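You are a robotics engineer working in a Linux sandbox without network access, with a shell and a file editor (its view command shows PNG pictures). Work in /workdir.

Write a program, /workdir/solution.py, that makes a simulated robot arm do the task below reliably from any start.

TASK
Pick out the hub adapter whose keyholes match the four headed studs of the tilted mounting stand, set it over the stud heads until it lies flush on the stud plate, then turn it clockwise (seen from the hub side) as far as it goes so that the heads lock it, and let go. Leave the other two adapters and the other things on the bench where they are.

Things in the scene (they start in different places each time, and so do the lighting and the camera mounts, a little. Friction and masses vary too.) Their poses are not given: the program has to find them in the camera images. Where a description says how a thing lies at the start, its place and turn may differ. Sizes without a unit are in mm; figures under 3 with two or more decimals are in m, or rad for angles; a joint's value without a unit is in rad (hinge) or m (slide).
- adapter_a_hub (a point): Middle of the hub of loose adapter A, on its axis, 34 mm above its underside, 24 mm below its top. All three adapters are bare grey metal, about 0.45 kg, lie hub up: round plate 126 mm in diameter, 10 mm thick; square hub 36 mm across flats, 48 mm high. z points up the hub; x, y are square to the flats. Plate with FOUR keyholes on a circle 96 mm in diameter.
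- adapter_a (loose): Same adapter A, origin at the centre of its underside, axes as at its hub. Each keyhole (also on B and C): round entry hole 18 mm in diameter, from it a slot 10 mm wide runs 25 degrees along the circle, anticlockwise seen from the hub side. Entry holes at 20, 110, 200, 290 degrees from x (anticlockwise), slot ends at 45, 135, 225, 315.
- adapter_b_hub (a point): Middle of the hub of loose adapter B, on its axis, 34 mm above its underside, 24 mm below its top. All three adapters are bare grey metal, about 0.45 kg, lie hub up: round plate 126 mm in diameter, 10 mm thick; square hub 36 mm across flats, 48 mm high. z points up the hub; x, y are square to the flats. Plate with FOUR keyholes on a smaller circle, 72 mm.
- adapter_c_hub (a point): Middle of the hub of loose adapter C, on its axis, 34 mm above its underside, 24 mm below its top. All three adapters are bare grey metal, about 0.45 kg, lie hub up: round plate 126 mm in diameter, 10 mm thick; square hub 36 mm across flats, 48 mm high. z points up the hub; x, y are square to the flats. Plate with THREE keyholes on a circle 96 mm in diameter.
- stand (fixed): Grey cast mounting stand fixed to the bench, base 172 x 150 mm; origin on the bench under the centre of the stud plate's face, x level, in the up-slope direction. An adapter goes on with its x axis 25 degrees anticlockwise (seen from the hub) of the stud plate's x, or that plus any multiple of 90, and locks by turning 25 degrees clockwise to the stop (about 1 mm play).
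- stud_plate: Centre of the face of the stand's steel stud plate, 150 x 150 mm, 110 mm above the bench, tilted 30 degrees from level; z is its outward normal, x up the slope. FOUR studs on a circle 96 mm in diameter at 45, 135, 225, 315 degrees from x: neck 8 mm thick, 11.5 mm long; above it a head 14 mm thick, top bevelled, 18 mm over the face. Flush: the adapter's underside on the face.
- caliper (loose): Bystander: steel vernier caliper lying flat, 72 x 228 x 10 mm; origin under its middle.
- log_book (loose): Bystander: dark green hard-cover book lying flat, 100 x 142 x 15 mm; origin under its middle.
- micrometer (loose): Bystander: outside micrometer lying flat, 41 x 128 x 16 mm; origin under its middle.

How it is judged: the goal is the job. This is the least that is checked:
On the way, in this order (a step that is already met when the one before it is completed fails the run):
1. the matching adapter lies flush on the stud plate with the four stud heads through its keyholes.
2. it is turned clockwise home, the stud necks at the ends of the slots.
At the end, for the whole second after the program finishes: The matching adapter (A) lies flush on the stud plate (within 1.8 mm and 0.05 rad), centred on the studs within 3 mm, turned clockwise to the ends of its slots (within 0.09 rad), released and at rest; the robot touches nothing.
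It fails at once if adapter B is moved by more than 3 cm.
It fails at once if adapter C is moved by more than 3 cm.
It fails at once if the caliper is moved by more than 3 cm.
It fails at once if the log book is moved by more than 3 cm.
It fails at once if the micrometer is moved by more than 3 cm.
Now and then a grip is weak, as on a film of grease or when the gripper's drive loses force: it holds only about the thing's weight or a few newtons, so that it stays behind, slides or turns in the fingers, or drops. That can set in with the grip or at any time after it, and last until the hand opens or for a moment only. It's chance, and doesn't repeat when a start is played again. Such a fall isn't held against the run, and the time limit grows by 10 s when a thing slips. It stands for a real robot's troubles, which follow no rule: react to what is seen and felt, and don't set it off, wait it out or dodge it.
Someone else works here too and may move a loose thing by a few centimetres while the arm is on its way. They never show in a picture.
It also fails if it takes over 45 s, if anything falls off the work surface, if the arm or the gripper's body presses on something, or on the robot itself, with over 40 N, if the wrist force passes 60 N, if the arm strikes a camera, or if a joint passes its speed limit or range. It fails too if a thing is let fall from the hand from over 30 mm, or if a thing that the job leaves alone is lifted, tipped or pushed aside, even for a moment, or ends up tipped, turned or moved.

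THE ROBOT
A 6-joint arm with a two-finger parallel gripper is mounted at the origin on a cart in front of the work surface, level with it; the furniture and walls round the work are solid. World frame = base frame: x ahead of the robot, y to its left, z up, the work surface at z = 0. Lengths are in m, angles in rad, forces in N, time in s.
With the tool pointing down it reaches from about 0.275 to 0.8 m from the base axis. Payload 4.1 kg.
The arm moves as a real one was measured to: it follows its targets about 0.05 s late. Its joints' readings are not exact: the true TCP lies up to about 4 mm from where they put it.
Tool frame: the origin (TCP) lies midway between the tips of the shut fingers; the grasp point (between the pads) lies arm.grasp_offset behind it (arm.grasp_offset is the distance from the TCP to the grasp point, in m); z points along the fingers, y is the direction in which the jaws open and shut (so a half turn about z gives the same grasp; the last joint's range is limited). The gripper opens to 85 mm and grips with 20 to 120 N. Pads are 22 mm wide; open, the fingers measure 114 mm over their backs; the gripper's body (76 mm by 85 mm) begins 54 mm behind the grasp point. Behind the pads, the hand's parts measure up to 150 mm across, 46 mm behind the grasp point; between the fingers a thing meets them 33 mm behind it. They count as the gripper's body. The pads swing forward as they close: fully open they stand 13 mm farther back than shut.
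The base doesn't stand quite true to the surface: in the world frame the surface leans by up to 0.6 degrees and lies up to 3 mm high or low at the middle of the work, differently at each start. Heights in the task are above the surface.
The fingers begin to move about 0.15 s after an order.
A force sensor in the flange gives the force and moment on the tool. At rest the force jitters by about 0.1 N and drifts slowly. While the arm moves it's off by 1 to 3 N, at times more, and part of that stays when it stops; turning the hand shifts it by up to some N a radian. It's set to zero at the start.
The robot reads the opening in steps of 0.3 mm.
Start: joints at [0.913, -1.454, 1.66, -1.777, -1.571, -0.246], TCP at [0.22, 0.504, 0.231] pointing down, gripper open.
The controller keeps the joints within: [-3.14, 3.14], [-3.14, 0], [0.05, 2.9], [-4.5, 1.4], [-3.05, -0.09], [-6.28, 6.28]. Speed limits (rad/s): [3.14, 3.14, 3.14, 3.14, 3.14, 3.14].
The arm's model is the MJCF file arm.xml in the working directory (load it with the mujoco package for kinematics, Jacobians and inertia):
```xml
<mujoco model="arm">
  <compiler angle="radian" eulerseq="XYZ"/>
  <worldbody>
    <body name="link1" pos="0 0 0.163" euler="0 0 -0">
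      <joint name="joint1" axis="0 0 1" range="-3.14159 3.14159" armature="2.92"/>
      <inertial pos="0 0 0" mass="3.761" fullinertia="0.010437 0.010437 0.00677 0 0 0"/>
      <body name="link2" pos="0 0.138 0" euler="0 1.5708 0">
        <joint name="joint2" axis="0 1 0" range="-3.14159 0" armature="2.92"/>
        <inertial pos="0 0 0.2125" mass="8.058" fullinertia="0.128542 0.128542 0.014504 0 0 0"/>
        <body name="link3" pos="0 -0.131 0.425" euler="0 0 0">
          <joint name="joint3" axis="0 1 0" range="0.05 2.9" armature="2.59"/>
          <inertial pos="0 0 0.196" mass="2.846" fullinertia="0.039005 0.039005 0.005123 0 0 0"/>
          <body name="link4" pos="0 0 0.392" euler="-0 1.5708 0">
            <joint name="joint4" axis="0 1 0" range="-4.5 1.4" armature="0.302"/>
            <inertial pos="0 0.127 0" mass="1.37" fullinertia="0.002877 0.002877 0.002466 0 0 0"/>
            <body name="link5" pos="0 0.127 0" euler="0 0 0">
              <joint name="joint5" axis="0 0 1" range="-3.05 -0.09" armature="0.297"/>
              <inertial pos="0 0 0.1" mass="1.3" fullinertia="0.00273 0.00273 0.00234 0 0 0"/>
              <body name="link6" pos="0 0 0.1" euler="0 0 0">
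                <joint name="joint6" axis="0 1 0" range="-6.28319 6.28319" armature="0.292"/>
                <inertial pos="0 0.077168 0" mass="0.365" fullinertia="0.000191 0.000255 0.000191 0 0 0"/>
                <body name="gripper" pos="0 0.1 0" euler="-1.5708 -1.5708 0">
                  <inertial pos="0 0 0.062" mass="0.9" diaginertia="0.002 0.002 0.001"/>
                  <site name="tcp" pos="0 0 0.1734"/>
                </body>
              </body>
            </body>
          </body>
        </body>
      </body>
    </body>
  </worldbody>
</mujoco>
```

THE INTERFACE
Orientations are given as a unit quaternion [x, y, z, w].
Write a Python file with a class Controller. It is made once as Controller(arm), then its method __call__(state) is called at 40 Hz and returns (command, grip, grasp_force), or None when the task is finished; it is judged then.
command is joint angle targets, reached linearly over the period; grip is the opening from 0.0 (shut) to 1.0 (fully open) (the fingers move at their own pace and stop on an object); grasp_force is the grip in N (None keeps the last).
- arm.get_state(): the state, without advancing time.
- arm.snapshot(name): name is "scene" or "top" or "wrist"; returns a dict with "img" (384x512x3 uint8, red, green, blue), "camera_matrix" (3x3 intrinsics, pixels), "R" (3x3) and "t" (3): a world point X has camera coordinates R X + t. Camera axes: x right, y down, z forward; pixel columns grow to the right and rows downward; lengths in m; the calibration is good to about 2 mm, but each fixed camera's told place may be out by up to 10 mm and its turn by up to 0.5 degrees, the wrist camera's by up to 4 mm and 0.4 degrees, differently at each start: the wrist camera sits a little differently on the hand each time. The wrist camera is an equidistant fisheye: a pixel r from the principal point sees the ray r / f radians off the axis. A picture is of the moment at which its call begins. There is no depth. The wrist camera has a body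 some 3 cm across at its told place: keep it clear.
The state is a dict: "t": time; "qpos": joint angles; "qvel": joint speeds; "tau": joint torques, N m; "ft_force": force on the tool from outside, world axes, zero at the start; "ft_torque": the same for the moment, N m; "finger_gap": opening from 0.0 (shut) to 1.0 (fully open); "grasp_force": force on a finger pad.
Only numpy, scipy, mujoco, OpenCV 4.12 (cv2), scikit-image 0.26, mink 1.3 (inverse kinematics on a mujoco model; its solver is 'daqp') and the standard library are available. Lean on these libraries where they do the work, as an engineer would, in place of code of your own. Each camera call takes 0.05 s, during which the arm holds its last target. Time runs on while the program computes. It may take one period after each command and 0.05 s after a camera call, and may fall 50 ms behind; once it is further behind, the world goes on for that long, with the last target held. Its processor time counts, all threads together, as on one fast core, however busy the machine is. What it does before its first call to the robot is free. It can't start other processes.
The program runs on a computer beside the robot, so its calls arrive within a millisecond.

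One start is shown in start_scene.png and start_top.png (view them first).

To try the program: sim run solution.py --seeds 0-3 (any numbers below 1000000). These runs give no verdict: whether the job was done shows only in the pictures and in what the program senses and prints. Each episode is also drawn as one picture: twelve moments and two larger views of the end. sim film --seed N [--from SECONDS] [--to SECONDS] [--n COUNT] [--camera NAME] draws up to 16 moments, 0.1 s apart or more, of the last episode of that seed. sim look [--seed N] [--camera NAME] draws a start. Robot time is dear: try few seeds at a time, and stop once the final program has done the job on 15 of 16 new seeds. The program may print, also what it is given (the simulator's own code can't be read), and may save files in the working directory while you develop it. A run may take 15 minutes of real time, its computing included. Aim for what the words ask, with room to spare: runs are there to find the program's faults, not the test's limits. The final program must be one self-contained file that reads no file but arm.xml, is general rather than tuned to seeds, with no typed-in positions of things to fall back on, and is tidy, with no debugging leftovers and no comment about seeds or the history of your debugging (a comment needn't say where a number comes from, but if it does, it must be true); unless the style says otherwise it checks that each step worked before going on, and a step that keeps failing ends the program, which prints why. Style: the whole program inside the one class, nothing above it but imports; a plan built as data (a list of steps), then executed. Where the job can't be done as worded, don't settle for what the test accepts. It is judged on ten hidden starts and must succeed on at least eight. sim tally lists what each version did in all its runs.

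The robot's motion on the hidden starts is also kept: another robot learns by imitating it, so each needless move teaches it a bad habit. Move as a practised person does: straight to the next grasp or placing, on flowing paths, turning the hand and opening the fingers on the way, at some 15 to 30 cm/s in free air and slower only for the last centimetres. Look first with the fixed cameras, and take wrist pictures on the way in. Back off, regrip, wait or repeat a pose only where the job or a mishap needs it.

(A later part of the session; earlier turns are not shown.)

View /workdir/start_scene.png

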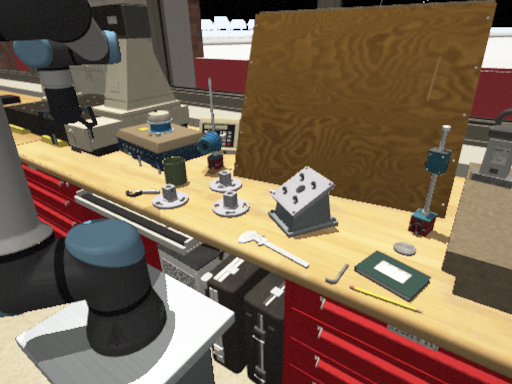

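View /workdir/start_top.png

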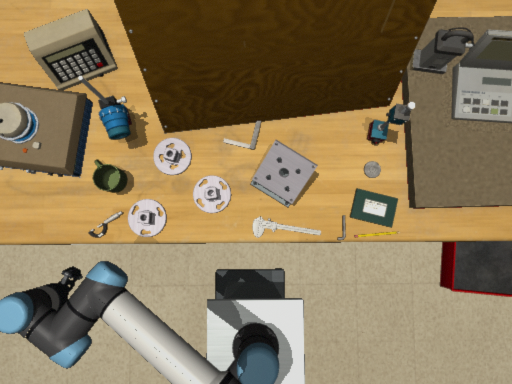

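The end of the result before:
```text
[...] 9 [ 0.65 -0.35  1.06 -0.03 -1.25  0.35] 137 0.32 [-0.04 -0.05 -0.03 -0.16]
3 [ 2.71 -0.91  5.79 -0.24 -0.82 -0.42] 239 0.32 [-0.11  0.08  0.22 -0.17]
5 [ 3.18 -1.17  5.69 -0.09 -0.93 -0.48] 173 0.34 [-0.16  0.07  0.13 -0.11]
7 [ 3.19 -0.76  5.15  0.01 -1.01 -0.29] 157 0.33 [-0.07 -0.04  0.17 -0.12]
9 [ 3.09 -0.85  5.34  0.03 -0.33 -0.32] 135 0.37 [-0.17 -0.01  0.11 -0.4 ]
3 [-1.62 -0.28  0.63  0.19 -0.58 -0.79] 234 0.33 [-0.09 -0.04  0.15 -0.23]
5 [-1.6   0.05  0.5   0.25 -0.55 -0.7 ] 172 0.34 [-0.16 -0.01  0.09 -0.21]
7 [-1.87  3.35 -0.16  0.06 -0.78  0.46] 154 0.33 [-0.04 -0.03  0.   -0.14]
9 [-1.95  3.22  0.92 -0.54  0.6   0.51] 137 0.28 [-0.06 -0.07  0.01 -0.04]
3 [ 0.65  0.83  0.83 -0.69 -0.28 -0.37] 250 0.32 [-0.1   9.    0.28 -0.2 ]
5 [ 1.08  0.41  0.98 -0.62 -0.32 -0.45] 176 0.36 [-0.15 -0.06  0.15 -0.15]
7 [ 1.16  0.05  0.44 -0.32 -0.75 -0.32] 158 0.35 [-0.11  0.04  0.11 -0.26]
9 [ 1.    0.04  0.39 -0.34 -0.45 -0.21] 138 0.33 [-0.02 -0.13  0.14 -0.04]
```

```bash
cd /workdir; cat > solution.py <<'E'
import cv2
import mink
import mujoco
import numpy as np
from scipy.interpolate import BPoly
from scipy.spatial.transform import Rotation


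class Controller:
    """Locks the matching keyhole adapter onto the studs of the tilted stand.

    Poses are 4x4 matrices. Each step of the plan is a generator that yields once per control
    period and raises a Fault when its check fails; the fault names the plan to go on with.
    """

    class Fault(Exception):
        def __init__(self, remedy, why):
            super().__init__(why)
            self.remedy = remedy

    DT = 0.025
    UP = np.array([0.0, 0.0, 1.0])
    MAX_TRIES = 3

    # The parts.
    PLATE_R, PLATE_T, CHAMFER = 0.063, 0.010, 0.0008
    HUB_WIDTH, HUB_TOP = 0.036, 0.058
    KEYHOLES = {"A": (4, 0.048), "B": (4, 0.036), "C": (3, 0.048)}
    ENTRY_R, SLOT_R = 0.009, 0.005
    ENTRY_ANGLE, SLOT_ANGLE = np.radians(20), np.radians(25)
    STUD_CIRCLE, STUD_HEIGHT = 0.048, 0.018
    FACE_HEIGHT, FACE_HALF, FACE_TILT = 0.110, 0.075, np.radians(30)

    # The hand and its motion.
    OPENING, FLANGE, CAMERA_OUT, CAMERA_R = 0.085, 0.1734, 0.079, 0.015
    GRIP_FORCE, GRIP_HEIGHT = 80.0, 0.020
    SPEED, ACCEL, BRAKE, TURN_LEVER = 0.28, 0.7, 0.35, 0.14
    GATE, ENTRY_SPEED, PRESS = 0.028, 0.03, 12.0

    def __init__(self, arm):
        self.arm = arm
        self.model = mujoco.MjModel.from_xml_path("arm.xml")
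        self.sensed = mink.Configuration(self.model)
        self.commanded = mink.Configuration(self.model)
        self.tcp_task = mink.FrameTask("tcp", "site", position_cost=1.0, orientation_cost=0.3)
        self.limits = [mink.ConfigurationLimit(self.model),
                       mink.VelocityLimit(self.model, {f"joint{i}": 1.3 for i in range(1, 7)})]
        self.adapter_outline = self.make_adapter_outline()
        self.face_outline = self.make_face_outline()
        self.grasp = self.pose([0, 0, self.GRIP_HEIGHT], [np.pi, 0, 0])

        self.state = arm.get_state()
        self.commanded.update(self.state["qpos"])
        self.home = self.tool()
        self.target = self.home.copy()
        self.grip = 1.0
        self.adapter = None      # adapter A in the world, while it lies on the bench
        self.in_hand = None      # adapter A in the tool frame, while it is held
        self.face = None         # the stud plate in the world
        self.free_depth = 0.0    # how far ahead of the robot the bench is known to be clear
        self.tare = np.zeros(6)

        lock = [self.turn, self.release]
        mount = [self.carry, self.seat, *lock]
        pick = [self.reach, self.close]
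        self.plans = {
            "start": [self.find_stand, self.find_adapter, *pick, *mount],
            "search": [self.rise, self.find_adapter, *pick, *mount],
            "regrip": [self.open, *pick, *mount],
            "set down": [self.set_down, self.open, *pick, *mount],
            "realign": [self.withdraw, *mount],
            "retighten": [self.regrip_on_stand, self.seat, *lock],
        }
        self.program = self.execute()

    def __call__(self, state):
        self.state = state
        if next(self.program, "finished") == "finished":
            return None
        self.tcp_task.set_target(mink.SE3.from_matrix(self.target))
        for _ in range(2):
            velocity = mink.solve_ik(self.commanded, [self.tcp_task], self.DT, "daqp", 1e-8, limits=self.limits)
            self.commanded.integrate_inplace(velocity, self.DT)
        return self.commanded.q.copy(), self.grip, self.GRIP_FORCE

    def execute(self):
        steps, failures = list(self.plans["start"]), {}
        while steps:
            step = steps.pop(0)
            try:
                yield from step()
            except self.Fault as fault:
                name = step.__name__
                failures[name] = failures.get(name, 0) + 1
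                if fault.remedy is None or failures[name] > self.MAX_TRIES:
                    print(f"Giving up in step '{name}': {fault}")
                    return
                print(f"Step '{name}': {fault}; going on with plan '{fault.remedy}'")
                steps = list(self.plans[fault.remedy])
        print("The adapter is locked on the stand.")

    # ------------------------------------------------------------------ steps

    def find_stand(self):
        self.face = self.locate_stand(self.look("top"), self.look("scene"))
        if self.face is None:
            raise self.Fault("start", "the stand is not to be seen")
        yield

    def find_adapter(self):
        """Finds A on the bench, moving the arm out of the picture only if it is in the way."""
        self.adapter = self.search_bench()
        if self.adapter is None:
            yield from self.glide(lambda: self.home, leave=0.1 * self.UP)
            self.adapter = self.search_bench()
        if self.adapter is None:
            raise self.Fault(None, "adapter A does not lie hub up anywhere on the bench")

    def reach(self):
        """Brings the open fingers round the hub, following the adapter with the wrist camera."""
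        self.adapter = self.choose_flats(self.adapter)
        rest = self.state["ft_force"].copy()
        offset = self.apply(np.linalg.inv(self.adapter), self.target[:3, 3])
        drop = offset[2] - self.GRIP_HEIGHT

        def track():
            seen = self.track_adapter(self.look("wrist"))
            if seen is not None:
                self.adapter = seen
            return seen is not None

        def confirm():
            if not track():
                raise self.Fault("search", "adapter A is not under the hand")

        def guard():
            if np.linalg.norm(self.state["ft_force"] - rest) > 15:
                raise self.Fault("search", "the fingers met something on the way down")

        axis = self.adapter[:3, 2]
        if np.hypot(*offset[:2]) < 0.015 and drop < 0.08:
            yield from self.glide(lambda: self.adapter @ self.grasp, guard=guard)
        else:
            yield from self.glide(lambda: self.adapter @ self.grasp, arrive=0.08 * axis, straight_in=0.055 * axis,
                                  leave=max(0.0, 0.12 - drop) * self.UP, aligned_by=0.045,
                                  looks=[(0.17, track), (0.075, confirm)], guard=guard)

    def close(self):
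        """Grips the hub; the fingers' delay leaves time to see that it is still between them."""
        self.grip = 0.0
        yield
        seen = self.track_adapter(self.look("wrist"))
        if seen is None:
            raise self.Fault("search", "adapter A is not between the fingers")
        shift = np.linalg.norm(seen[:3, 3] - self.adapter[:3, 3])
        self.adapter = seen
        if shift > 0.007:
            raise self.Fault("regrip", "adapter A has been moved")
        self.tare = self.wrench()
        yield from self.until(self.gripping, 1.0)
        yield from self.pause(0.075)
        if not self.gripping():
            raise self.Fault("regrip", f"no firm grip on the flats (gap {self.gap() * 1000:.0f} mm)")
        self.in_hand = np.linalg.inv(self.tool()) @ self.adapter

    def carry(self):
        """Takes the adapter to just above the stud heads, measuring both parts on the way."""
        normal = self.face[:3, 2]
        from_bench = (self.target @ self.in_hand)[2, 3] < 0.06
        gate = self.pose([0, 0, self.GATE], [0, 0, self.SLOT_ANGLE])

        def check_lift():
            before = self.in_hand
            self.measure_in_hand(self.look("wrist"), fresh=True)
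            if from_bench and self.in_hand[2, 3] - before[2, 3] > 0.004:
                raise self.Fault("set down", "the adapter stays behind in the fingers")

        def check_stand(reach):
            view = self.look("wrist")
            self.measure_in_hand(view)
            return self.measure_face(view, reach)

        def confirm_stand():
            if not check_stand(8) and not check_stand(30):
                raise self.Fault("realign", "the stud plate's edges are not to be seen")

        def guard():
            self.check_held()
            if np.linalg.norm((self.wrench() - self.tare)[:3]) > 22:
                raise self.Fault("realign", "the adapter met something on the way")

        path = dict(straight_out=0.025 * self.UP, leave=0.11 * self.UP) if from_bench else {}
        yield from self.glide(lambda: self.face @ gate @ np.linalg.inv(self.in_hand), **path,
                              arrive=0.06 * normal, straight_in=0.02 * normal, end_speed=self.ENTRY_SPEED,
                              looks=[(-0.018, check_lift), (0.085, lambda: check_stand(30)), (0.016, confirm_stand)],
                              guard=guard)
        self.tare = None

    def seat(self):
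        """Lowers the entry holes over the heads and presses the adapter flat on the face."""
        if self.tare is None:
            readings = []
            for _ in range(6):
                self.nudge([0, 0, -self.ENTRY_SPEED, 0, 0, 0])
                yield
                readings.append(self.wrench())
            self.tare = np.mean(readings[2:], axis=0)
        pressed = 0
        for _ in range(int(4.0 / self.DT)):
            self.check_held()
            height = self.on_face()[0]
            load = self.comply(self.PRESS, self.ENTRY_SPEED if height > 0.005 else 0.012)
            pressed = pressed + 1 if load[2] > 0.7 * self.PRESS else 0
            if pressed >= (4 if height < 0.0025 else 20):
                break
            yield
        if height > 0.0025 or not pressed:
            raise self.Fault("realign", f"the adapter stops {height * 1000:.1f} mm above the face")

    def turn(self):
        """Turns clockwise, pressing lightly, until the necks meet the ends of the slots."""
        rate = 0.0
        for _ in range(int(4.0 / self.DT)):
            self.check_held()
            angle = self.on_face()[1]
            rate = min(rate + 2.5 * self.DT, np.clip(3.0 * angle, 0.07, 0.55))
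            load = self.comply(self.PRESS * 0.7, 0.01, -rate)
            if load[5] > 0.8 or angle < -0.08 or not self.gripping():
                break
            yield
        if not self.gripping() or load[5] <= 0.8:
            raise self.Fault("retighten", "the hub turns in the fingers")
        if angle > 0.045:
            raise self.Fault("retighten", f"the turn jams {np.degrees(angle):.0f} degrees short of the stop")

    def release(self):
        self.grip = 0.75
        for _ in range(int(1.0 / self.DT)):
            if self.gap() > self.HUB_WIDTH + 0.008:
                break
            self.comply(0.0, 0.0)
            yield
        else:
            raise self.Fault(None, "the fingers do not open")
        clear = self.target @ self.pose([0, 0, -0.075])
        yield from self.glide(lambda: clear)

    # --------------------------------------------------------------- remedies

    def open(self):
        self.grip = 1.0
        yield from self.until(lambda: self.gap() > 0.07, 1.0)
        seen = self.track_adapter(self.look("wrist"))
        if seen is None:
            raise self.Fault("search", "adapter A is not under the hand")
        self.adapter = seen

    def rise(self):
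        """Opens the hand and lifts it clear of the hubs."""
        self.grip = 1.0
        yield from self.until(lambda: self.gap() > 0.05, 1.0)
        clear = self.target @ self.pose([0, 0, -np.clip(0.13 - self.target[2, 3], 0.03, 0.1)])
        yield from self.glide(lambda: clear)

    def set_down(self):
        """Puts a badly held adapter back where it was picked up."""
        above = self.pose(0.004 * self.UP) @ self.adapter @ np.linalg.inv(self.in_hand)
        if np.linalg.norm((above - self.target)[:2, 3]) > 0.02:
            yield from self.glide(lambda: above, leave=-0.05 * self.target[:3, 2], arrive=0.11 * self.UP,
                                  straight_in=0.03 * self.UP, guard=self.check_held)
        while (self.target @ self.in_hand)[2, 3] > self.adapter[2, 3] and (self.wrench() - self.tare)[2] < 5:
            self.target = self.pose(-0.03 * self.DT * self.UP) @ self.target
            yield

    def withdraw(self):
        """Backs off the studs to the side of the stand, where the adapter shows against the bench."""
        aside = self.face @ self.pose([0, 0.13, 0.075], [0, 0, self.SLOT_ANGLE]) @ np.linalg.inv(self.in_hand)
        normal = self.face[:3, 2]
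        yield from self.glide(lambda: aside, straight_out=0.03 * normal, leave=0.03 * normal, guard=self.check_held)
        self.tare = self.wrench()

    def regrip_on_stand(self):
        """Takes a fresh grip on the seated adapter and eases it back off whatever held it."""
        self.grip = 0.7
        yield from self.until(lambda: self.gap() > 0.052, 1.0)
        yield from self.pause(0.1)
        self.tare = self.wrench()
        self.grip = 0.0
        yield from self.until(self.gripping, 1.0)
        for _ in range(8):
            self.comply(0.0, 0.0, 0.2)
            yield

    # ----------------------------------------------------- sensing and moving

    def tool(self):
        self.sensed.update(self.state["qpos"])
        return self.sensed.get_transform_frame_to_world("tcp", "site").as_matrix()

    def gap(self):
        return self.state["finger_gap"] * self.OPENING

    def gripping(self):
        return abs(self.gap() - self.HUB_WIDTH) < 0.002 and self.state["grasp_force"] > 0.4 * self.GRIP_FORCE

    def check_held(self):
        if self.gap() < self.HUB_WIDTH - 0.008:
            raise self.Fault("search", "the adapter has slipped out of the fingers")

    def wrench(self):
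        return np.concatenate([self.state["ft_force"], self.state["ft_torque"]])

    def on_face(self):
        """The held adapter's height above the face, and the angle it has still to turn."""
        T = np.linalg.inv(self.face) @ self.tool() @ self.in_hand
        return T[2, 3], np.arctan2(T[1, 0], T[0, 0])

    def pivot(self):
        """The adapter's underside in the tool frame; the jaws centre it, whatever the camera says."""
        T = self.in_hand.copy()
        T[1, 3] = 0.0
        return T

    def nudge(self, twist):
        """Moves the held adapter for one period at a velocity given in its own frame."""
        step, pivot = np.asarray(twist) * self.DT, self.pivot()
        self.target = self.target @ pivot @ self.pose(step[:3], step[3:]) @ np.linalg.inv(pivot)

    def comply(self, press, speed, spin=0.0):
        """One period of admittance control; returns the load on the adapter in its own frame."""
        tool = self.tool()
        frame = tool @ self.pivot()
        force, moment = np.split(self.wrench() - self.tare, 2)
        moment = moment - np.cross(frame[:3, 3] - self.apply(tool, -self.FLANGE * self.UP), force)
        load = np.concatenate([force @ frame[:3, :3], moment @ frame[:3, :3]])
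        dead = np.array([2.0, 2.0, 0.0, 0.25, 0.25, 0.0])
        twist = (load - np.clip(load, -dead, dead)) * [4e-4, 4e-4, 0.0, 0.03, 0.03, 0.0]
        twist[2] = 3e-4 * (load[2] - press) - speed * np.clip(1 - load[2] / 4.0, 0, 1)
        twist[5] = spin
        self.nudge(twist)
        return load

    def pause(self, seconds):
        for _ in range(round(seconds / self.DT)):
            yield

    def until(self, condition, timeout):
        for _ in range(round(timeout / self.DT)):
            if condition():
                return
            yield

    def glide(self, goal, straight_out=0.0, leave=0.0, arrive=0.0, straight_in=0.0,
              end_speed=0.0, aligned_by=0.0, looks=(), guard=None):
        """One flowing move to goal(), which pictures may change on the way.

        The path is a line, a Bezier curve with the tangents leave and arrive, and a line; the hand
        turns along the curve. looks lists (distance to go, action), a negative distance counting
        from the start. Changes of the goal are blended in by the time aligned_by is left to go.
        """
        start, end = self.target.copy(), goal()
        a, b = start[:3, 3] + straight_out, end[:3, 3] + straight_in
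        curve = BPoly(np.array([a, a + leave, b + arrive, b])[:, None], [0, 1])(np.linspace(0, 1, 120))
        points = np.vstack([start[:3, 3], curve, end[:3, 3]])
        arc = np.r_[0, np.cumsum(np.linalg.norm(np.diff(points, axis=0), axis=1) + 1e-7)]
        turn = self.difference(end, start)[3:]
        u = np.clip((arc - arc[1]) / (arc[-2] - arc[1]), 0, 1)
        share = u * u * (3 - 2 * u)
        effort = np.r_[0, np.cumsum(np.hypot(np.diff(arc), self.TURN_LEVER * np.linalg.norm(turn) * np.diff(share)))]
        looks = [(d if d > 0 else arc[-1] + d, action) for d, action in looks]

        done, speed, lagged, blended = 0.0, 0.0, np.zeros(6), np.zeros(6)
        while True:
            change = self.difference(goal(), end)
            lagged += 0.3 * (change - lagged)
            blended += 0.3 * (lagged - blended)
            pending = np.linalg.norm((change - blended) * [1, 1, 1, 0.05, 0.05, 0.05])
            left = effort[-1] - done
            if left <= 0 and pending < 0.0003:
                self.target = goal()
                return
            wanted = min(self.SPEED, np.sqrt(2 * self.BRAKE * max(left, 0)) + end_speed,
                         4.0 * left + max(end_speed, 0.015))
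            if pending > 0.003:
                wanted = min(wanted, 4.0 * max(left - aligned_by, 0))
            speed = np.clip(wanted, speed - 2 * self.ACCEL * self.DT, speed + self.ACCEL * self.DT)
            done = min(done + speed * self.DT, effort[-1])
            turned = self.pose(rotvec=turn * np.interp(done, effort, share)) @ start
            self.target = self.pose(rotvec=blended[3:]) @ turned
            self.target[:3, 3] = blended[:3] + [np.interp(done, effort, axis) for axis in points.T]
            yield
            if guard:
                guard()
            if looks and arc[-1] - np.interp(done, effort, arc) <= looks[0][0]:
                looks.pop(0)[1]()

    def choose_flats(self, adapter):
        """The quarter turn of A's frame that needs least wrist turning and keeps the camera off the back wall."""
        mounted = self.face @ self.pose(rotvec=self.SLOT_ANGLE * self.UP) @ self.grasp
        room = max(self.PLATE_R + 0.008, self.free_depth - adapter[0, 3] - 0.03)

        def cost(T):
            turning = sum(np.sum(self.difference(T @ self.grasp, other)[3:] ** 2) for other in (self.target, mounted))
            return self.CAMERA_OUT * T[0, 0] + self.CAMERA_R > room, turning

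        options = [adapter @ self.pose(rotvec=k * np.pi / 2 * self.UP) for k in range(4)]
        nearest = self.nearest_quarter(adapter, self.target @ self.grasp)
        return nearest if self.target[2, 3] < 0.08 else min(options, key=cost)

    # --------------------------------------------------------------- geometry

    @staticmethod
    def pose(position=(0, 0, 0), rotvec=(0, 0, 0)):
        T = np.eye(4)
        T[:3, :3] = cv2.Rodrigues(np.array(rotvec, float))[0]
        T[:3, 3] = position
        return T

    @staticmethod
    def apply(T, points):
        return points @ T[:3, :3].T + T[:3, 3]

    @staticmethod
    def difference(T, origin):
        """Shift and rotation vector, in world axes, that take origin to T."""
        return np.r_[T[:3, 3] - origin[:3, 3], Rotation.from_matrix(T[:3, :3] @ origin[:3, :3].T).as_rotvec()]

    @staticmethod
    def ring(radius, angles, z=0.0):
        return np.stack(np.broadcast_arrays(radius * np.cos(angles), radius * np.sin(angles), z), -1)

    @staticmethod
    def crossing(eye, points, z):
        """Where the rays from eye through points cross the plane at height z."""
        return eye + (points - eye) * (np.reshape(z - eye[2], (-1, 1)) / (points[:, 2:] - eye[2]))

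    def nearest_quarter(self, T, like):
        options = [T @ self.pose(rotvec=k * np.pi / 2 * self.UP) for k in range(4)]
        return max(options, key=lambda option: option[:3, 0] @ like[:3, 0])

    def face_pose(self, xy, yaw):
        return self.pose([*xy, self.FACE_HEIGHT], yaw * self.UP) @ self.pose(rotvec=[0, -self.FACE_TILT, 0])

    def in_keyhole(self, kind, points):
        count, circle = self.KEYHOLES[kind]
        pitch = 2 * np.pi / count
        radius = np.hypot(points[..., 0], points[..., 1])
        angle = (np.arctan2(points[..., 1], points[..., 0]) - self.ENTRY_ANGLE + pitch / 3) % pitch - pitch / 3

        def distance(to):
            return np.hypot(radius * np.cos(angle - to) - circle, radius * np.sin(angle - to))

        return (distance(0) < self.ENTRY_R) | (distance(np.clip(angle, 0, self.SLOT_ANGLE)) < self.SLOT_R)

    def make_adapter_outline(self):
        """Points on A's rim and keyhole walls, with normals that point out of the metal."""
        circle = self.KEYHOLES["A"][1]
        normals = [self.ring(1, np.radians(np.arange(0, 360, 3)))]
        points = [self.PLATE_R * normals[0]]
        for entry in self.ENTRY_ANGLE + np.arange(4) * np.pi / 2:
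            for centre, radius, span in ((entry, self.ENTRY_R, np.arange(144, 400, 14)),
                                         (entry + self.SLOT_ANGLE, self.SLOT_R, np.arange(0, 181, 22.5))):
                normals.append(-self.ring(1, centre + np.radians(span)))
                points.append(self.ring(circle, centre) - radius * normals[-1])
            radial = self.ring(1, entry + np.radians([12, 15, 18, 21]))
            for side in (-1, 1):
                normals.append(-side * radial)
                points.append((circle + side * self.SLOT_R) * radial)
        return np.vstack(points), np.vstack(normals)

    def make_face_outline(self):
        normals = np.repeat(self.ring(1, np.arange(4) * np.pi / 2), 48, axis=0)
        along = np.tile(np.linspace(-0.96, 0.96, 48), 4)[:, None]
        return self.FACE_HALF * (normals + along * np.cross(self.UP, normals)), normals

    # ----------------------------------------------------------------- vision

    def look(self, camera):
        """A picture with maps that tell grey metal from the wooden bench, in light and in shade."""
        view = dict(self.arm.snapshot(camera), fisheye=camera == "wrist")
        self.state = self.arm.get_state()
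        r, g, b = cv2.split(view["img"].astype(np.float32))
        high, low = np.maximum(np.maximum(r, g), b), np.minimum(np.minimum(r, g), b)
        warmth = (r - b) / (r + b + 10)
        view.update(eye=-view["R"].T @ view["t"], light=np.log(g + 20), low=low, chroma=high - low,
                    saturation=(high - low) / (high + low + 20), warmth=warmth,
                    wood=np.clip((warmth - 0.22) / 0.12, -1, 1) * (r > 50))
        return view

    @staticmethod
    def project(view, points):
        c, K = points @ view["R"].T + view["t"], view["camera_matrix"]
        if view["fisheye"]:
            r = np.hypot(c[..., 0], c[..., 1]) + 1e-12
            scale = np.arctan2(r, c[..., 2]) / r
        else:
            scale = 1 / c[..., 2]
        return c[..., :2] * scale[..., None] * np.diag(K)[:2] + K[:2, 2]

    @staticmethod
    def sample(image, pixels):
        flat = pixels.reshape(len(pixels), -1, 2).astype(np.float32)
        return cv2.remap(image, flat, None, cv2.INTER_LINEAR).reshape(pixels.shape[:-1])

    def blobs(self, view, centre, half, height, bands, count):
        """Best places in a level plane for a pattern of (inner radius, outer radius, weight of wood) bands."""
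        cell = 0.003
        xs, ys = (c + np.arange(-h, h, cell) for c, h in zip(centre, half))
        grid = np.stack(np.broadcast_arrays(xs[:, None], ys[None], height), -1)
        n = int(bands[-1][1] / cell) + 1
        r = np.hypot(*np.mgrid[-n:n + 1, -n:n + 1]) * cell
        masks = [((r >= inner) & (r < outer), weight) for inner, outer, weight in bands]
        kernel = sum(weight * mask / mask.sum() for mask, weight in masks)
        score = cv2.filter2D(self.sample(view["wood"], self.project(view, grid)), -1, kernel,
                             borderType=cv2.BORDER_CONSTANT)
        found = []
        for _ in range(count):
            i, j = np.unravel_index(score.argmax(), score.shape)
            found.append((grid[i, j, :2], score[i, j]))
            cv2.circle(score, (int(j), int(i)), int(0.1 / cell), -1, -1)
        return found

    def adapters_in(self, view, centre, half, count):
        """(kind, match, pose) of the grey discs on the bench, told apart by the wood seen through them."""
        bands = [(0, 0.028, -0.2), (0.054, self.PLATE_R, -0.4), (self.PLATE_R + 0.001, 0.072, 0.4)]
        angles = np.radians(np.arange(0, 360, 2))
        polar = self.ring(np.arange(0.027, 0.059, 0.002)[:, None], angles[None], 0.7 * self.PLATE_T)

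        def spectrum(image):
            image = image - image.mean()
            return np.fft.rfft(image / (np.linalg.norm(image) + 1e-9))

        patterns = {kind: spectrum(self.in_keyhole(kind, polar)).conj() for kind in self.KEYHOLES}
        found = []
        for xy, _ in self.blobs(view, centre, half, self.PLATE_T, bands, count):
            seen = spectrum(self.sample(view["wood"], self.project(view, polar + [*xy, 0])))
            matches = {kind: np.fft.irfft((seen * pattern).sum(0)) for kind, pattern in patterns.items()}
            kind = max(matches, key=lambda k: matches[k].max())
            if matches[kind].max() > 0.4:
                found.append((kind, matches[kind].max(), self.pose([*xy, 0], angles[matches[kind].argmax()] * self.UP)))
        return sorted(found, key=lambda item: -item[1])

    def search_bench(self):
        for camera in ("top", "wrist"):
            found = self.adapters_in(self.look(camera), (0.55, 0.0), (0.3, 0.65), 6)
            self.free_depth = max([self.free_depth] + [T[0, 3] + self.PLATE_R for _, _, T in found])
            for kind, _, T in found:
                if kind == "A":
                    return T
        return None

    def locate_stand(self, top, scene):
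        """Rough pose of the stud plate: the big grey blob, turned so that its studs and edges fit both views."""
        (xy, size), = self.blobs(top, (0.55, 0.0), (0.3, 0.65), self.FACE_HEIGHT,
                                 [(0, self.FACE_HALF, -0.75), (0.105, 0.125, 0.25)], 1)
        if size < 0.6:
            return None
        spots = np.vstack([self.ring(self.STUD_CIRCLE, np.radians([45, 135, 225, 315]), 0.012), np.zeros(3)])
        model = np.vstack([spots, self.face_outline[0][4::10]])
        yaws = np.radians(np.arange(0, 360, 4))
        points = np.array([self.apply(self.face_pose(xy, yaw), model) for yaw in yaws])
        shifts = np.mgrid[-12:13, -12:13].reshape(2, -1).T
        scores = []
        for view in (top, scene):
            dark = cv2.morphologyEx(view["light"], cv2.MORPH_BLACKHAT, np.ones((13, 13))) * (view["wood"] <= 0)
            edge = sum(weight * cv2.morphologyEx(view[name], cv2.MORPH_GRADIENT, np.ones((3, 3)))
                       for name, weight in (("light", 1), ("warmth", 2)))
            dark, edge = (cv2.GaussianBlur(np.minimum(m, cap), None, 1.1) for m, cap in ((dark, 0.6), (edge, 0.4)))
            pixels = self.project(view, points)[:, None] + shifts[None, :, None]
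            scores.append(self.sample(dark, pixels[:, :, :len(spots)]).mean(2)
                          + self.sample(edge, pixels[:, :, len(spots):]).mean(2))
        best = sum(score.max(1) for score in scores).argmax()
        pixel = self.project(top, np.array([*xy, self.FACE_HEIGHT])) + shifts[scores[0][best].argmax()]
        ray = top["R"].T @ np.linalg.solve(top["camera_matrix"], [*pixel, 1])
        return self.face_pose(self.crossing(top["eye"], top["eye"] + ray[None], self.FACE_HEIGHT)[0, :2], yaws[best])

    def track_adapter(self, view):
        """A's exact pose near where it was last seen, or None."""
        level, tipped = [0.01, 0.01, 0.01, 0.01, 0.01, 0.1], [0.02, 0.02, 0.02, 0.3, 0.3, 0.2]
        starts = [self.nearest_quarter(T, self.adapter)
                  for kind, _, T in self.adapters_in(view, self.adapter[:2, 3], (0.13, 0.13), 2) if kind == "A"]
        for sigma, reach in ((level, 6), (tipped, 16)):
            for start in starts + [self.adapter]:
                T, support = self.fit(view, start, self.adapter_edges, sigma, reach)
                if support > 130:
                    return T
        return None

    def measure_in_hand(self, view, fresh=False):
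        """Updates A's pose in the hand: in full if fresh, otherwise only if it has plainly slipped."""
        tool = self.tool()
        expected = tool @ self.in_hand
        steady = [0.002, 0.004, 0.002, 0.007, 0.007, 0.02] if fresh else [1e-4] * 3 + [1e-3] * 3
        best, support = self.fit(view, expected, self.adapter_edges, steady, 8 if fresh else 2)
        if support < (120 if fresh else 55):
            loose = [0.01, 0.003 if fresh else 1e-4, 0.02, 0.007, 0.3, 0.01]
            pads = self.pose((self.GRIP_HEIGHT + self.arm.grasp_offset) * self.UP)
            starts = [expected @ pads @ self.pose([0, 0, -slide], [0, swing, 0]) @ np.linalg.inv(pads)
                      for slide, swing in ((0.003, 0), (0.018, 0), (0.008, 0.3), (0.008, -0.3))]
            slipped, count = max((self.fit(view, T, self.adapter_edges, loose, 14) for T in starts),
                                 key=lambda result: result[1])
            if count > max(1.3 * support, support + 15, 55):
                best, support, fresh = slipped, count, True
        if fresh:
            if support < 55:
                raise self.Fault("set down", "the adapter is not where it should be in the hand")
            self.in_hand = np.linalg.inv(tool) @ best
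        tilt = np.arccos(min(-self.in_hand[2, 2], 1.0))
        if tilt > 0.2 or self.in_hand[2, 3] > self.GRIP_HEIGHT + 0.02:
            raise self.Fault("set down", "the adapter has slipped too far in the fingers")

    def measure_face(self, view, reach):
        """Updates the stud plate's pose from its edges; tells whether they were found."""
        held = self.tool() @ self.in_hand
        normal = self.face_pose((0, 0), np.arctan2(self.face[1, 0], self.face[0, 0]))
        normal[:3, 3] = self.face[:3, 3]
        shifts = [(0, 0)] + ([(x, y) for x in (-0.012, 0.012) for y in (-0.012, 0.012)] if reach > 10 else [])
        sigma = [0.02, 0.02, 0.008, 0.007, 0.007, 0.06]
        T, support = max((self.fit(view, self.pose([x, y, 0]) @ normal,
                                   lambda eye, P: self.face_edges(eye, np.linalg.inv(P) @ held), sigma, reach * 0.6)
                          for x, y in shifts), key=lambda result: result[1])
        if support >= 45:
            self.face = T
        return support >= 45

    def adapter_edges(self, eye, _):
        """The edges that outline A against the bench, for an eye in A's frame."""
        points, normals = self.adapter_outline
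        rim = np.hypot(points[:, 0], points[:, 1]) > self.PLATE_R - 0.001
        upper = ((eye - points) * normals).sum(1) < 0
        points = points + np.outer(upper * (self.PLATE_T - self.CHAMFER * rim), self.UP)
        seen = rim | self.in_keyhole("A", self.crossing(eye, points + 0.0007 * normals, self.PLATE_T * ~upper))
        for z in np.linspace(0.02, self.HUB_TOP, 5):
            seen &= np.abs(self.crossing(eye, points, z)[:, :2]).max(1) > self.HUB_WIDTH / 2 + 0.003
        return points[seen], normals[seen]

    def face_edges(self, eye, held):
        """The stud plate's edges that neither its own sides nor the held adapter hide, all in its frame."""
        points, normals = self.face_outline
        seen = ((eye - points) * normals).sum(1) < 0.012
        to_adapter = np.linalg.inv(held)
        for z in (0.0, self.PLATE_T):
            hit = self.crossing(self.apply(to_adapter, eye), self.apply(to_adapter, points), z)
            seen &= np.hypot(hit[:, 0], hit[:, 1]) > self.PLATE_R + 0.003
        return points[seen], normals[seen]

    def find_edges(self, view, pixels, across, reach):
        """Distance along across, within reach pixels, to the step from grey metal to a coloured ground."""
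        s = np.arange(-reach - 2, reach + 2.1, 0.5)
        lines = pixels[:, None] + s[None, :, None] * across[:, None]
        saturation, chroma, low = (self.sample(view[name], lines) for name in ("saturation", "chroma", "low"))
        plausible = (saturation[:, :-8] < 0.12) & (low[:, :-8] > 50) & (saturation[:, 8:] > 0.17)
        rows = np.arange(len(pixels))
        best = ((saturation[:, 6:-2] - saturation[:, 2:-6]) * plausible).argmax(1)
        rise = np.maximum(np.diff(chroma[rows[:, None], best[:, None] + np.arange(9)]), 0) ** 2 + 1e-9
        return s[best] + rise @ (0.5 * np.arange(8) + 0.25) / rise.sum(1), plausible[rows, best]

    def fit(self, view, T, edges, sigma, reach):
        """Robust fit of a part's edges to a picture; returns its pose and the number of points that agree.

        sigma says how far the pose may be from T, along and about the part's own axes.
        """
        prior, moved = 1 / np.array(sigma) ** 2, np.zeros(6)
        for window in np.geomspace(reach, 2, 4 if reach > 2 else 1):
            points, normals = edges(self.apply(np.linalg.inv(T), view["eye"]), T)
            if len(points) < 10:
                return T, 0
            pixels = self.project(view, self.apply(T, points))
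            motions = [np.cross(self.UP, normals), *np.eye(3), *(np.cross(axis, points) for axis in np.eye(3))]
            flow = (self.project(view, self.apply(T, np.array([points + 1e-5 * m for m in motions]))) - pixels) / 1e-5
            across = flow[0, :, ::-1] * [-1, 1] / np.linalg.norm(flow[0], axis=1)[:, None]
            J = (flow[1:] * across).sum(2).T
            offset, found = self.find_edges(view, pixels, across, window)
            step = np.zeros(6)
            for scale in np.geomspace(window, max(window / 5, 0.5), 5):
                weight = found / (1 + ((offset - J @ step) / scale) ** 2) ** 2
                step = np.linalg.solve(J.T @ (weight[:, None] * J) + np.diag(prior),
                                       J.T @ (weight * offset) - prior * moved)
            moved += step
            T = T @ self.pose(step[:3], step[3:])
        return T, int(np.sum(found & (np.abs(offset - J @ step) < 1)))
E
cat > dev_tail.py <<'E'

import pickle, time
np.set_printoptions(suppress=True,precision=2,linewidth=200)
_C=Controller
def _sh(T): return np.r_[T[:3,3]*1e3,np.degrees(Rotation.from_matrix(T[:3,:3]).as_rotvec())]
class Controller(_C):
    def __init__(s,arm):
        s.log=[];s.pics=[];s.step='';s.load=np.zeros(6);s.key=None;s.sup=[];s.t0={}
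        super().__init__(arm)
        def wrap(f):
            def g():
                s.step=f.__name__;s.t0[s.step]=s.state['t'];s.marks.append((s.step,round(s.state['t'],2)))
                yield from f()
            g.__name__=f.__name__;return g
        s.marks=[]
        s.plans={k:[wrap(f) for f in v] for k,v in s.plans.items()}
    def look(s,c):
        v=super().look(c);s.pics.append((s.step,{k:v[k] for k in('img','R','t','camera_matrix')},s.tool(),s.state,c,s.adapter,s.in_hand,s.face));return v
    def fit(s,*a):
        r=super().fit(*a);s.sup.append((s.step[:2],len(s.pics),r[1]));return r
    def comply(s,*a):
        s.load=super().comply(*a);return s.load
    def inject(s,r): return r
    def __call__(s,st):
        r=super().__call__(st)
        if s.key is None and s.adapter is not None: s.key=f'{s.adapter[0,3]*1e3:.0f}_{s.adapter[1,3]*1e3:.0f}'
        s.log.append((s.step,st,s.target.copy(),s.tool(),s.load,s.in_hand,s.face))
        if r is None or (st['t']>44 and len(s.log)%20==0):
            s.look('wrist')
            pickle.dump((s.pics,s.log),open(f'data/r{s.key}.pkl','wb'))
            print(s.key,s.marks)
            d={}
            for a,b,c in s.sup: d.setdefault(f'{a}{b}',[]).append(c)
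            print(d)
            for nm in('seat','turn'):
                L=[l for l in s.log if l[0]==nm]
                if L:
                    l=L[-1];print(nm,'end',_sh(np.linalg.inv(l[6])@l[3]@l[5]),'peak',np.abs([x[4] for x in L]).max(0))
            return r
        return s.inject(r)
E
cat > go.sh <<'E'
cat solution.py dev_tail.py $2 > dev.py; sim run dev.py --seeds $1 | grep -v "drawn, pic" | sed 's/peaks (.*limit)//'
E
cat > lg.py <<'E'
import pickle,sys,numpy as np
from scipy.spatial.transform import Rotation
np.set_printoptions(suppress=True,precision=2,linewidth=200,floatmode='fixed')
def sh(T): return np.r_[T[:3,3]*1e3,np.degrees(Rotation.from_matrix(T[:3,:3]).as_rotvec())]
pics,log=pickle.load(open(f'data/r{sys.argv[1]}.pkl','rb'))
for l in [l for l in log if l[0] in sys.argv[2].split(',')][::int(sys.argv[3])]:
    st=l[1];I=np.linalg.inv(l[6])
    print(l[0],f"{st['t']:.2f}",sh(I@l[3]@l[5]),sh(I@l[2]@l[5])[[2,5]],l[4],f"{st['finger_gap']*85:.1f} {st['grasp_force']:.0f}")
E
bash go.sh 0-1
```

```text
seed 0: ran (11.23 s, 0.13 s of it while the program computed)
  : {'wrist_N': 9.43, 'joint_speed': 0.17}
  printed:
    Step 'carry': the adapter stays behind in the fingers; going on with plan 'set down'
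    Step 'carry': the adapter stays behind in the fingers; going on with plan 'set down'
    Step 'carry': the adapter stays behind in the fingers; going on with plan 'set down'
    Giving up in step 'carry': the adapter stays behind in the fingers
    478_241 [('find_stand', 0.0), ('find_adapter', 0.26), ('reach', 0.31), ('close', 2.78), ('carry', 3.38), ('set_down', 3.66), ('open', 4.13), ('reach', 4.61), ('close', 4.86), ('carry', 5.46), ('set_down', 5.73), ('open', 6.21), ('reach', 6.68), ('close', 6.93), ('carry', 7.53), ('set_down', 7.81), ('open', 8.28), ('reach', 8.76), ('close', 9.01), ('carry', 9.61)]
    {'re4': [222], 're5': [231], 'cl6': [181], 'ca7': [154], 'op8': [174], 'cl9': [177], 'ca10': [157], 'op11': [170], 'cl12': [180], 'ca13': [158], 'op14': [177], 'cl15': [180], 'ca16': [155]}
seed 1: ran (11.82 s, 0.09 s of it while the program computed)
  : {'wrist_N': 10.83, 'joint_speed': 0.18}
  printed:
    Step 'carry': the adapter stays behind in the fingers; going on with plan 'set down'
    Step 'carry': the adapter stays behind in the fingers; going on with plan 'set down'
    Step 'carry': the adapter stays behind in the fingers; going on with plan 'set down'
    Giving up in step 'carry': the adapter stays behind in the fingers
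    547_91 [('find_stand', 0.0), ('find_adapter', 0.22), ('reach', 0.27), ('close', 3.27), ('carry', 3.87), ('set_down', 4.14), ('open', 4.59), ('reach', 5.07), ('close', 5.37), ('carry', 5.97), ('set_down', 6.24), ('open', 6.69), ('reach', 7.17), ('close', 7.47), ('carry', 8.07), ('set_down', 8.34), ('open', 8.79), ('reach', 9.27), ('close', 9.59), ('carry', 10.19)]
    {'re4': [190], 're5': [231], 'cl6': [178], 'ca7': [160], 'op8': [172], 'cl9': [176], 'ca10': [160], 'op11': [168], 'cl12': [180], 'ca13': [159], 'op14': [172], 'cl15': [179], 'ca16': [159]}
2 run
```

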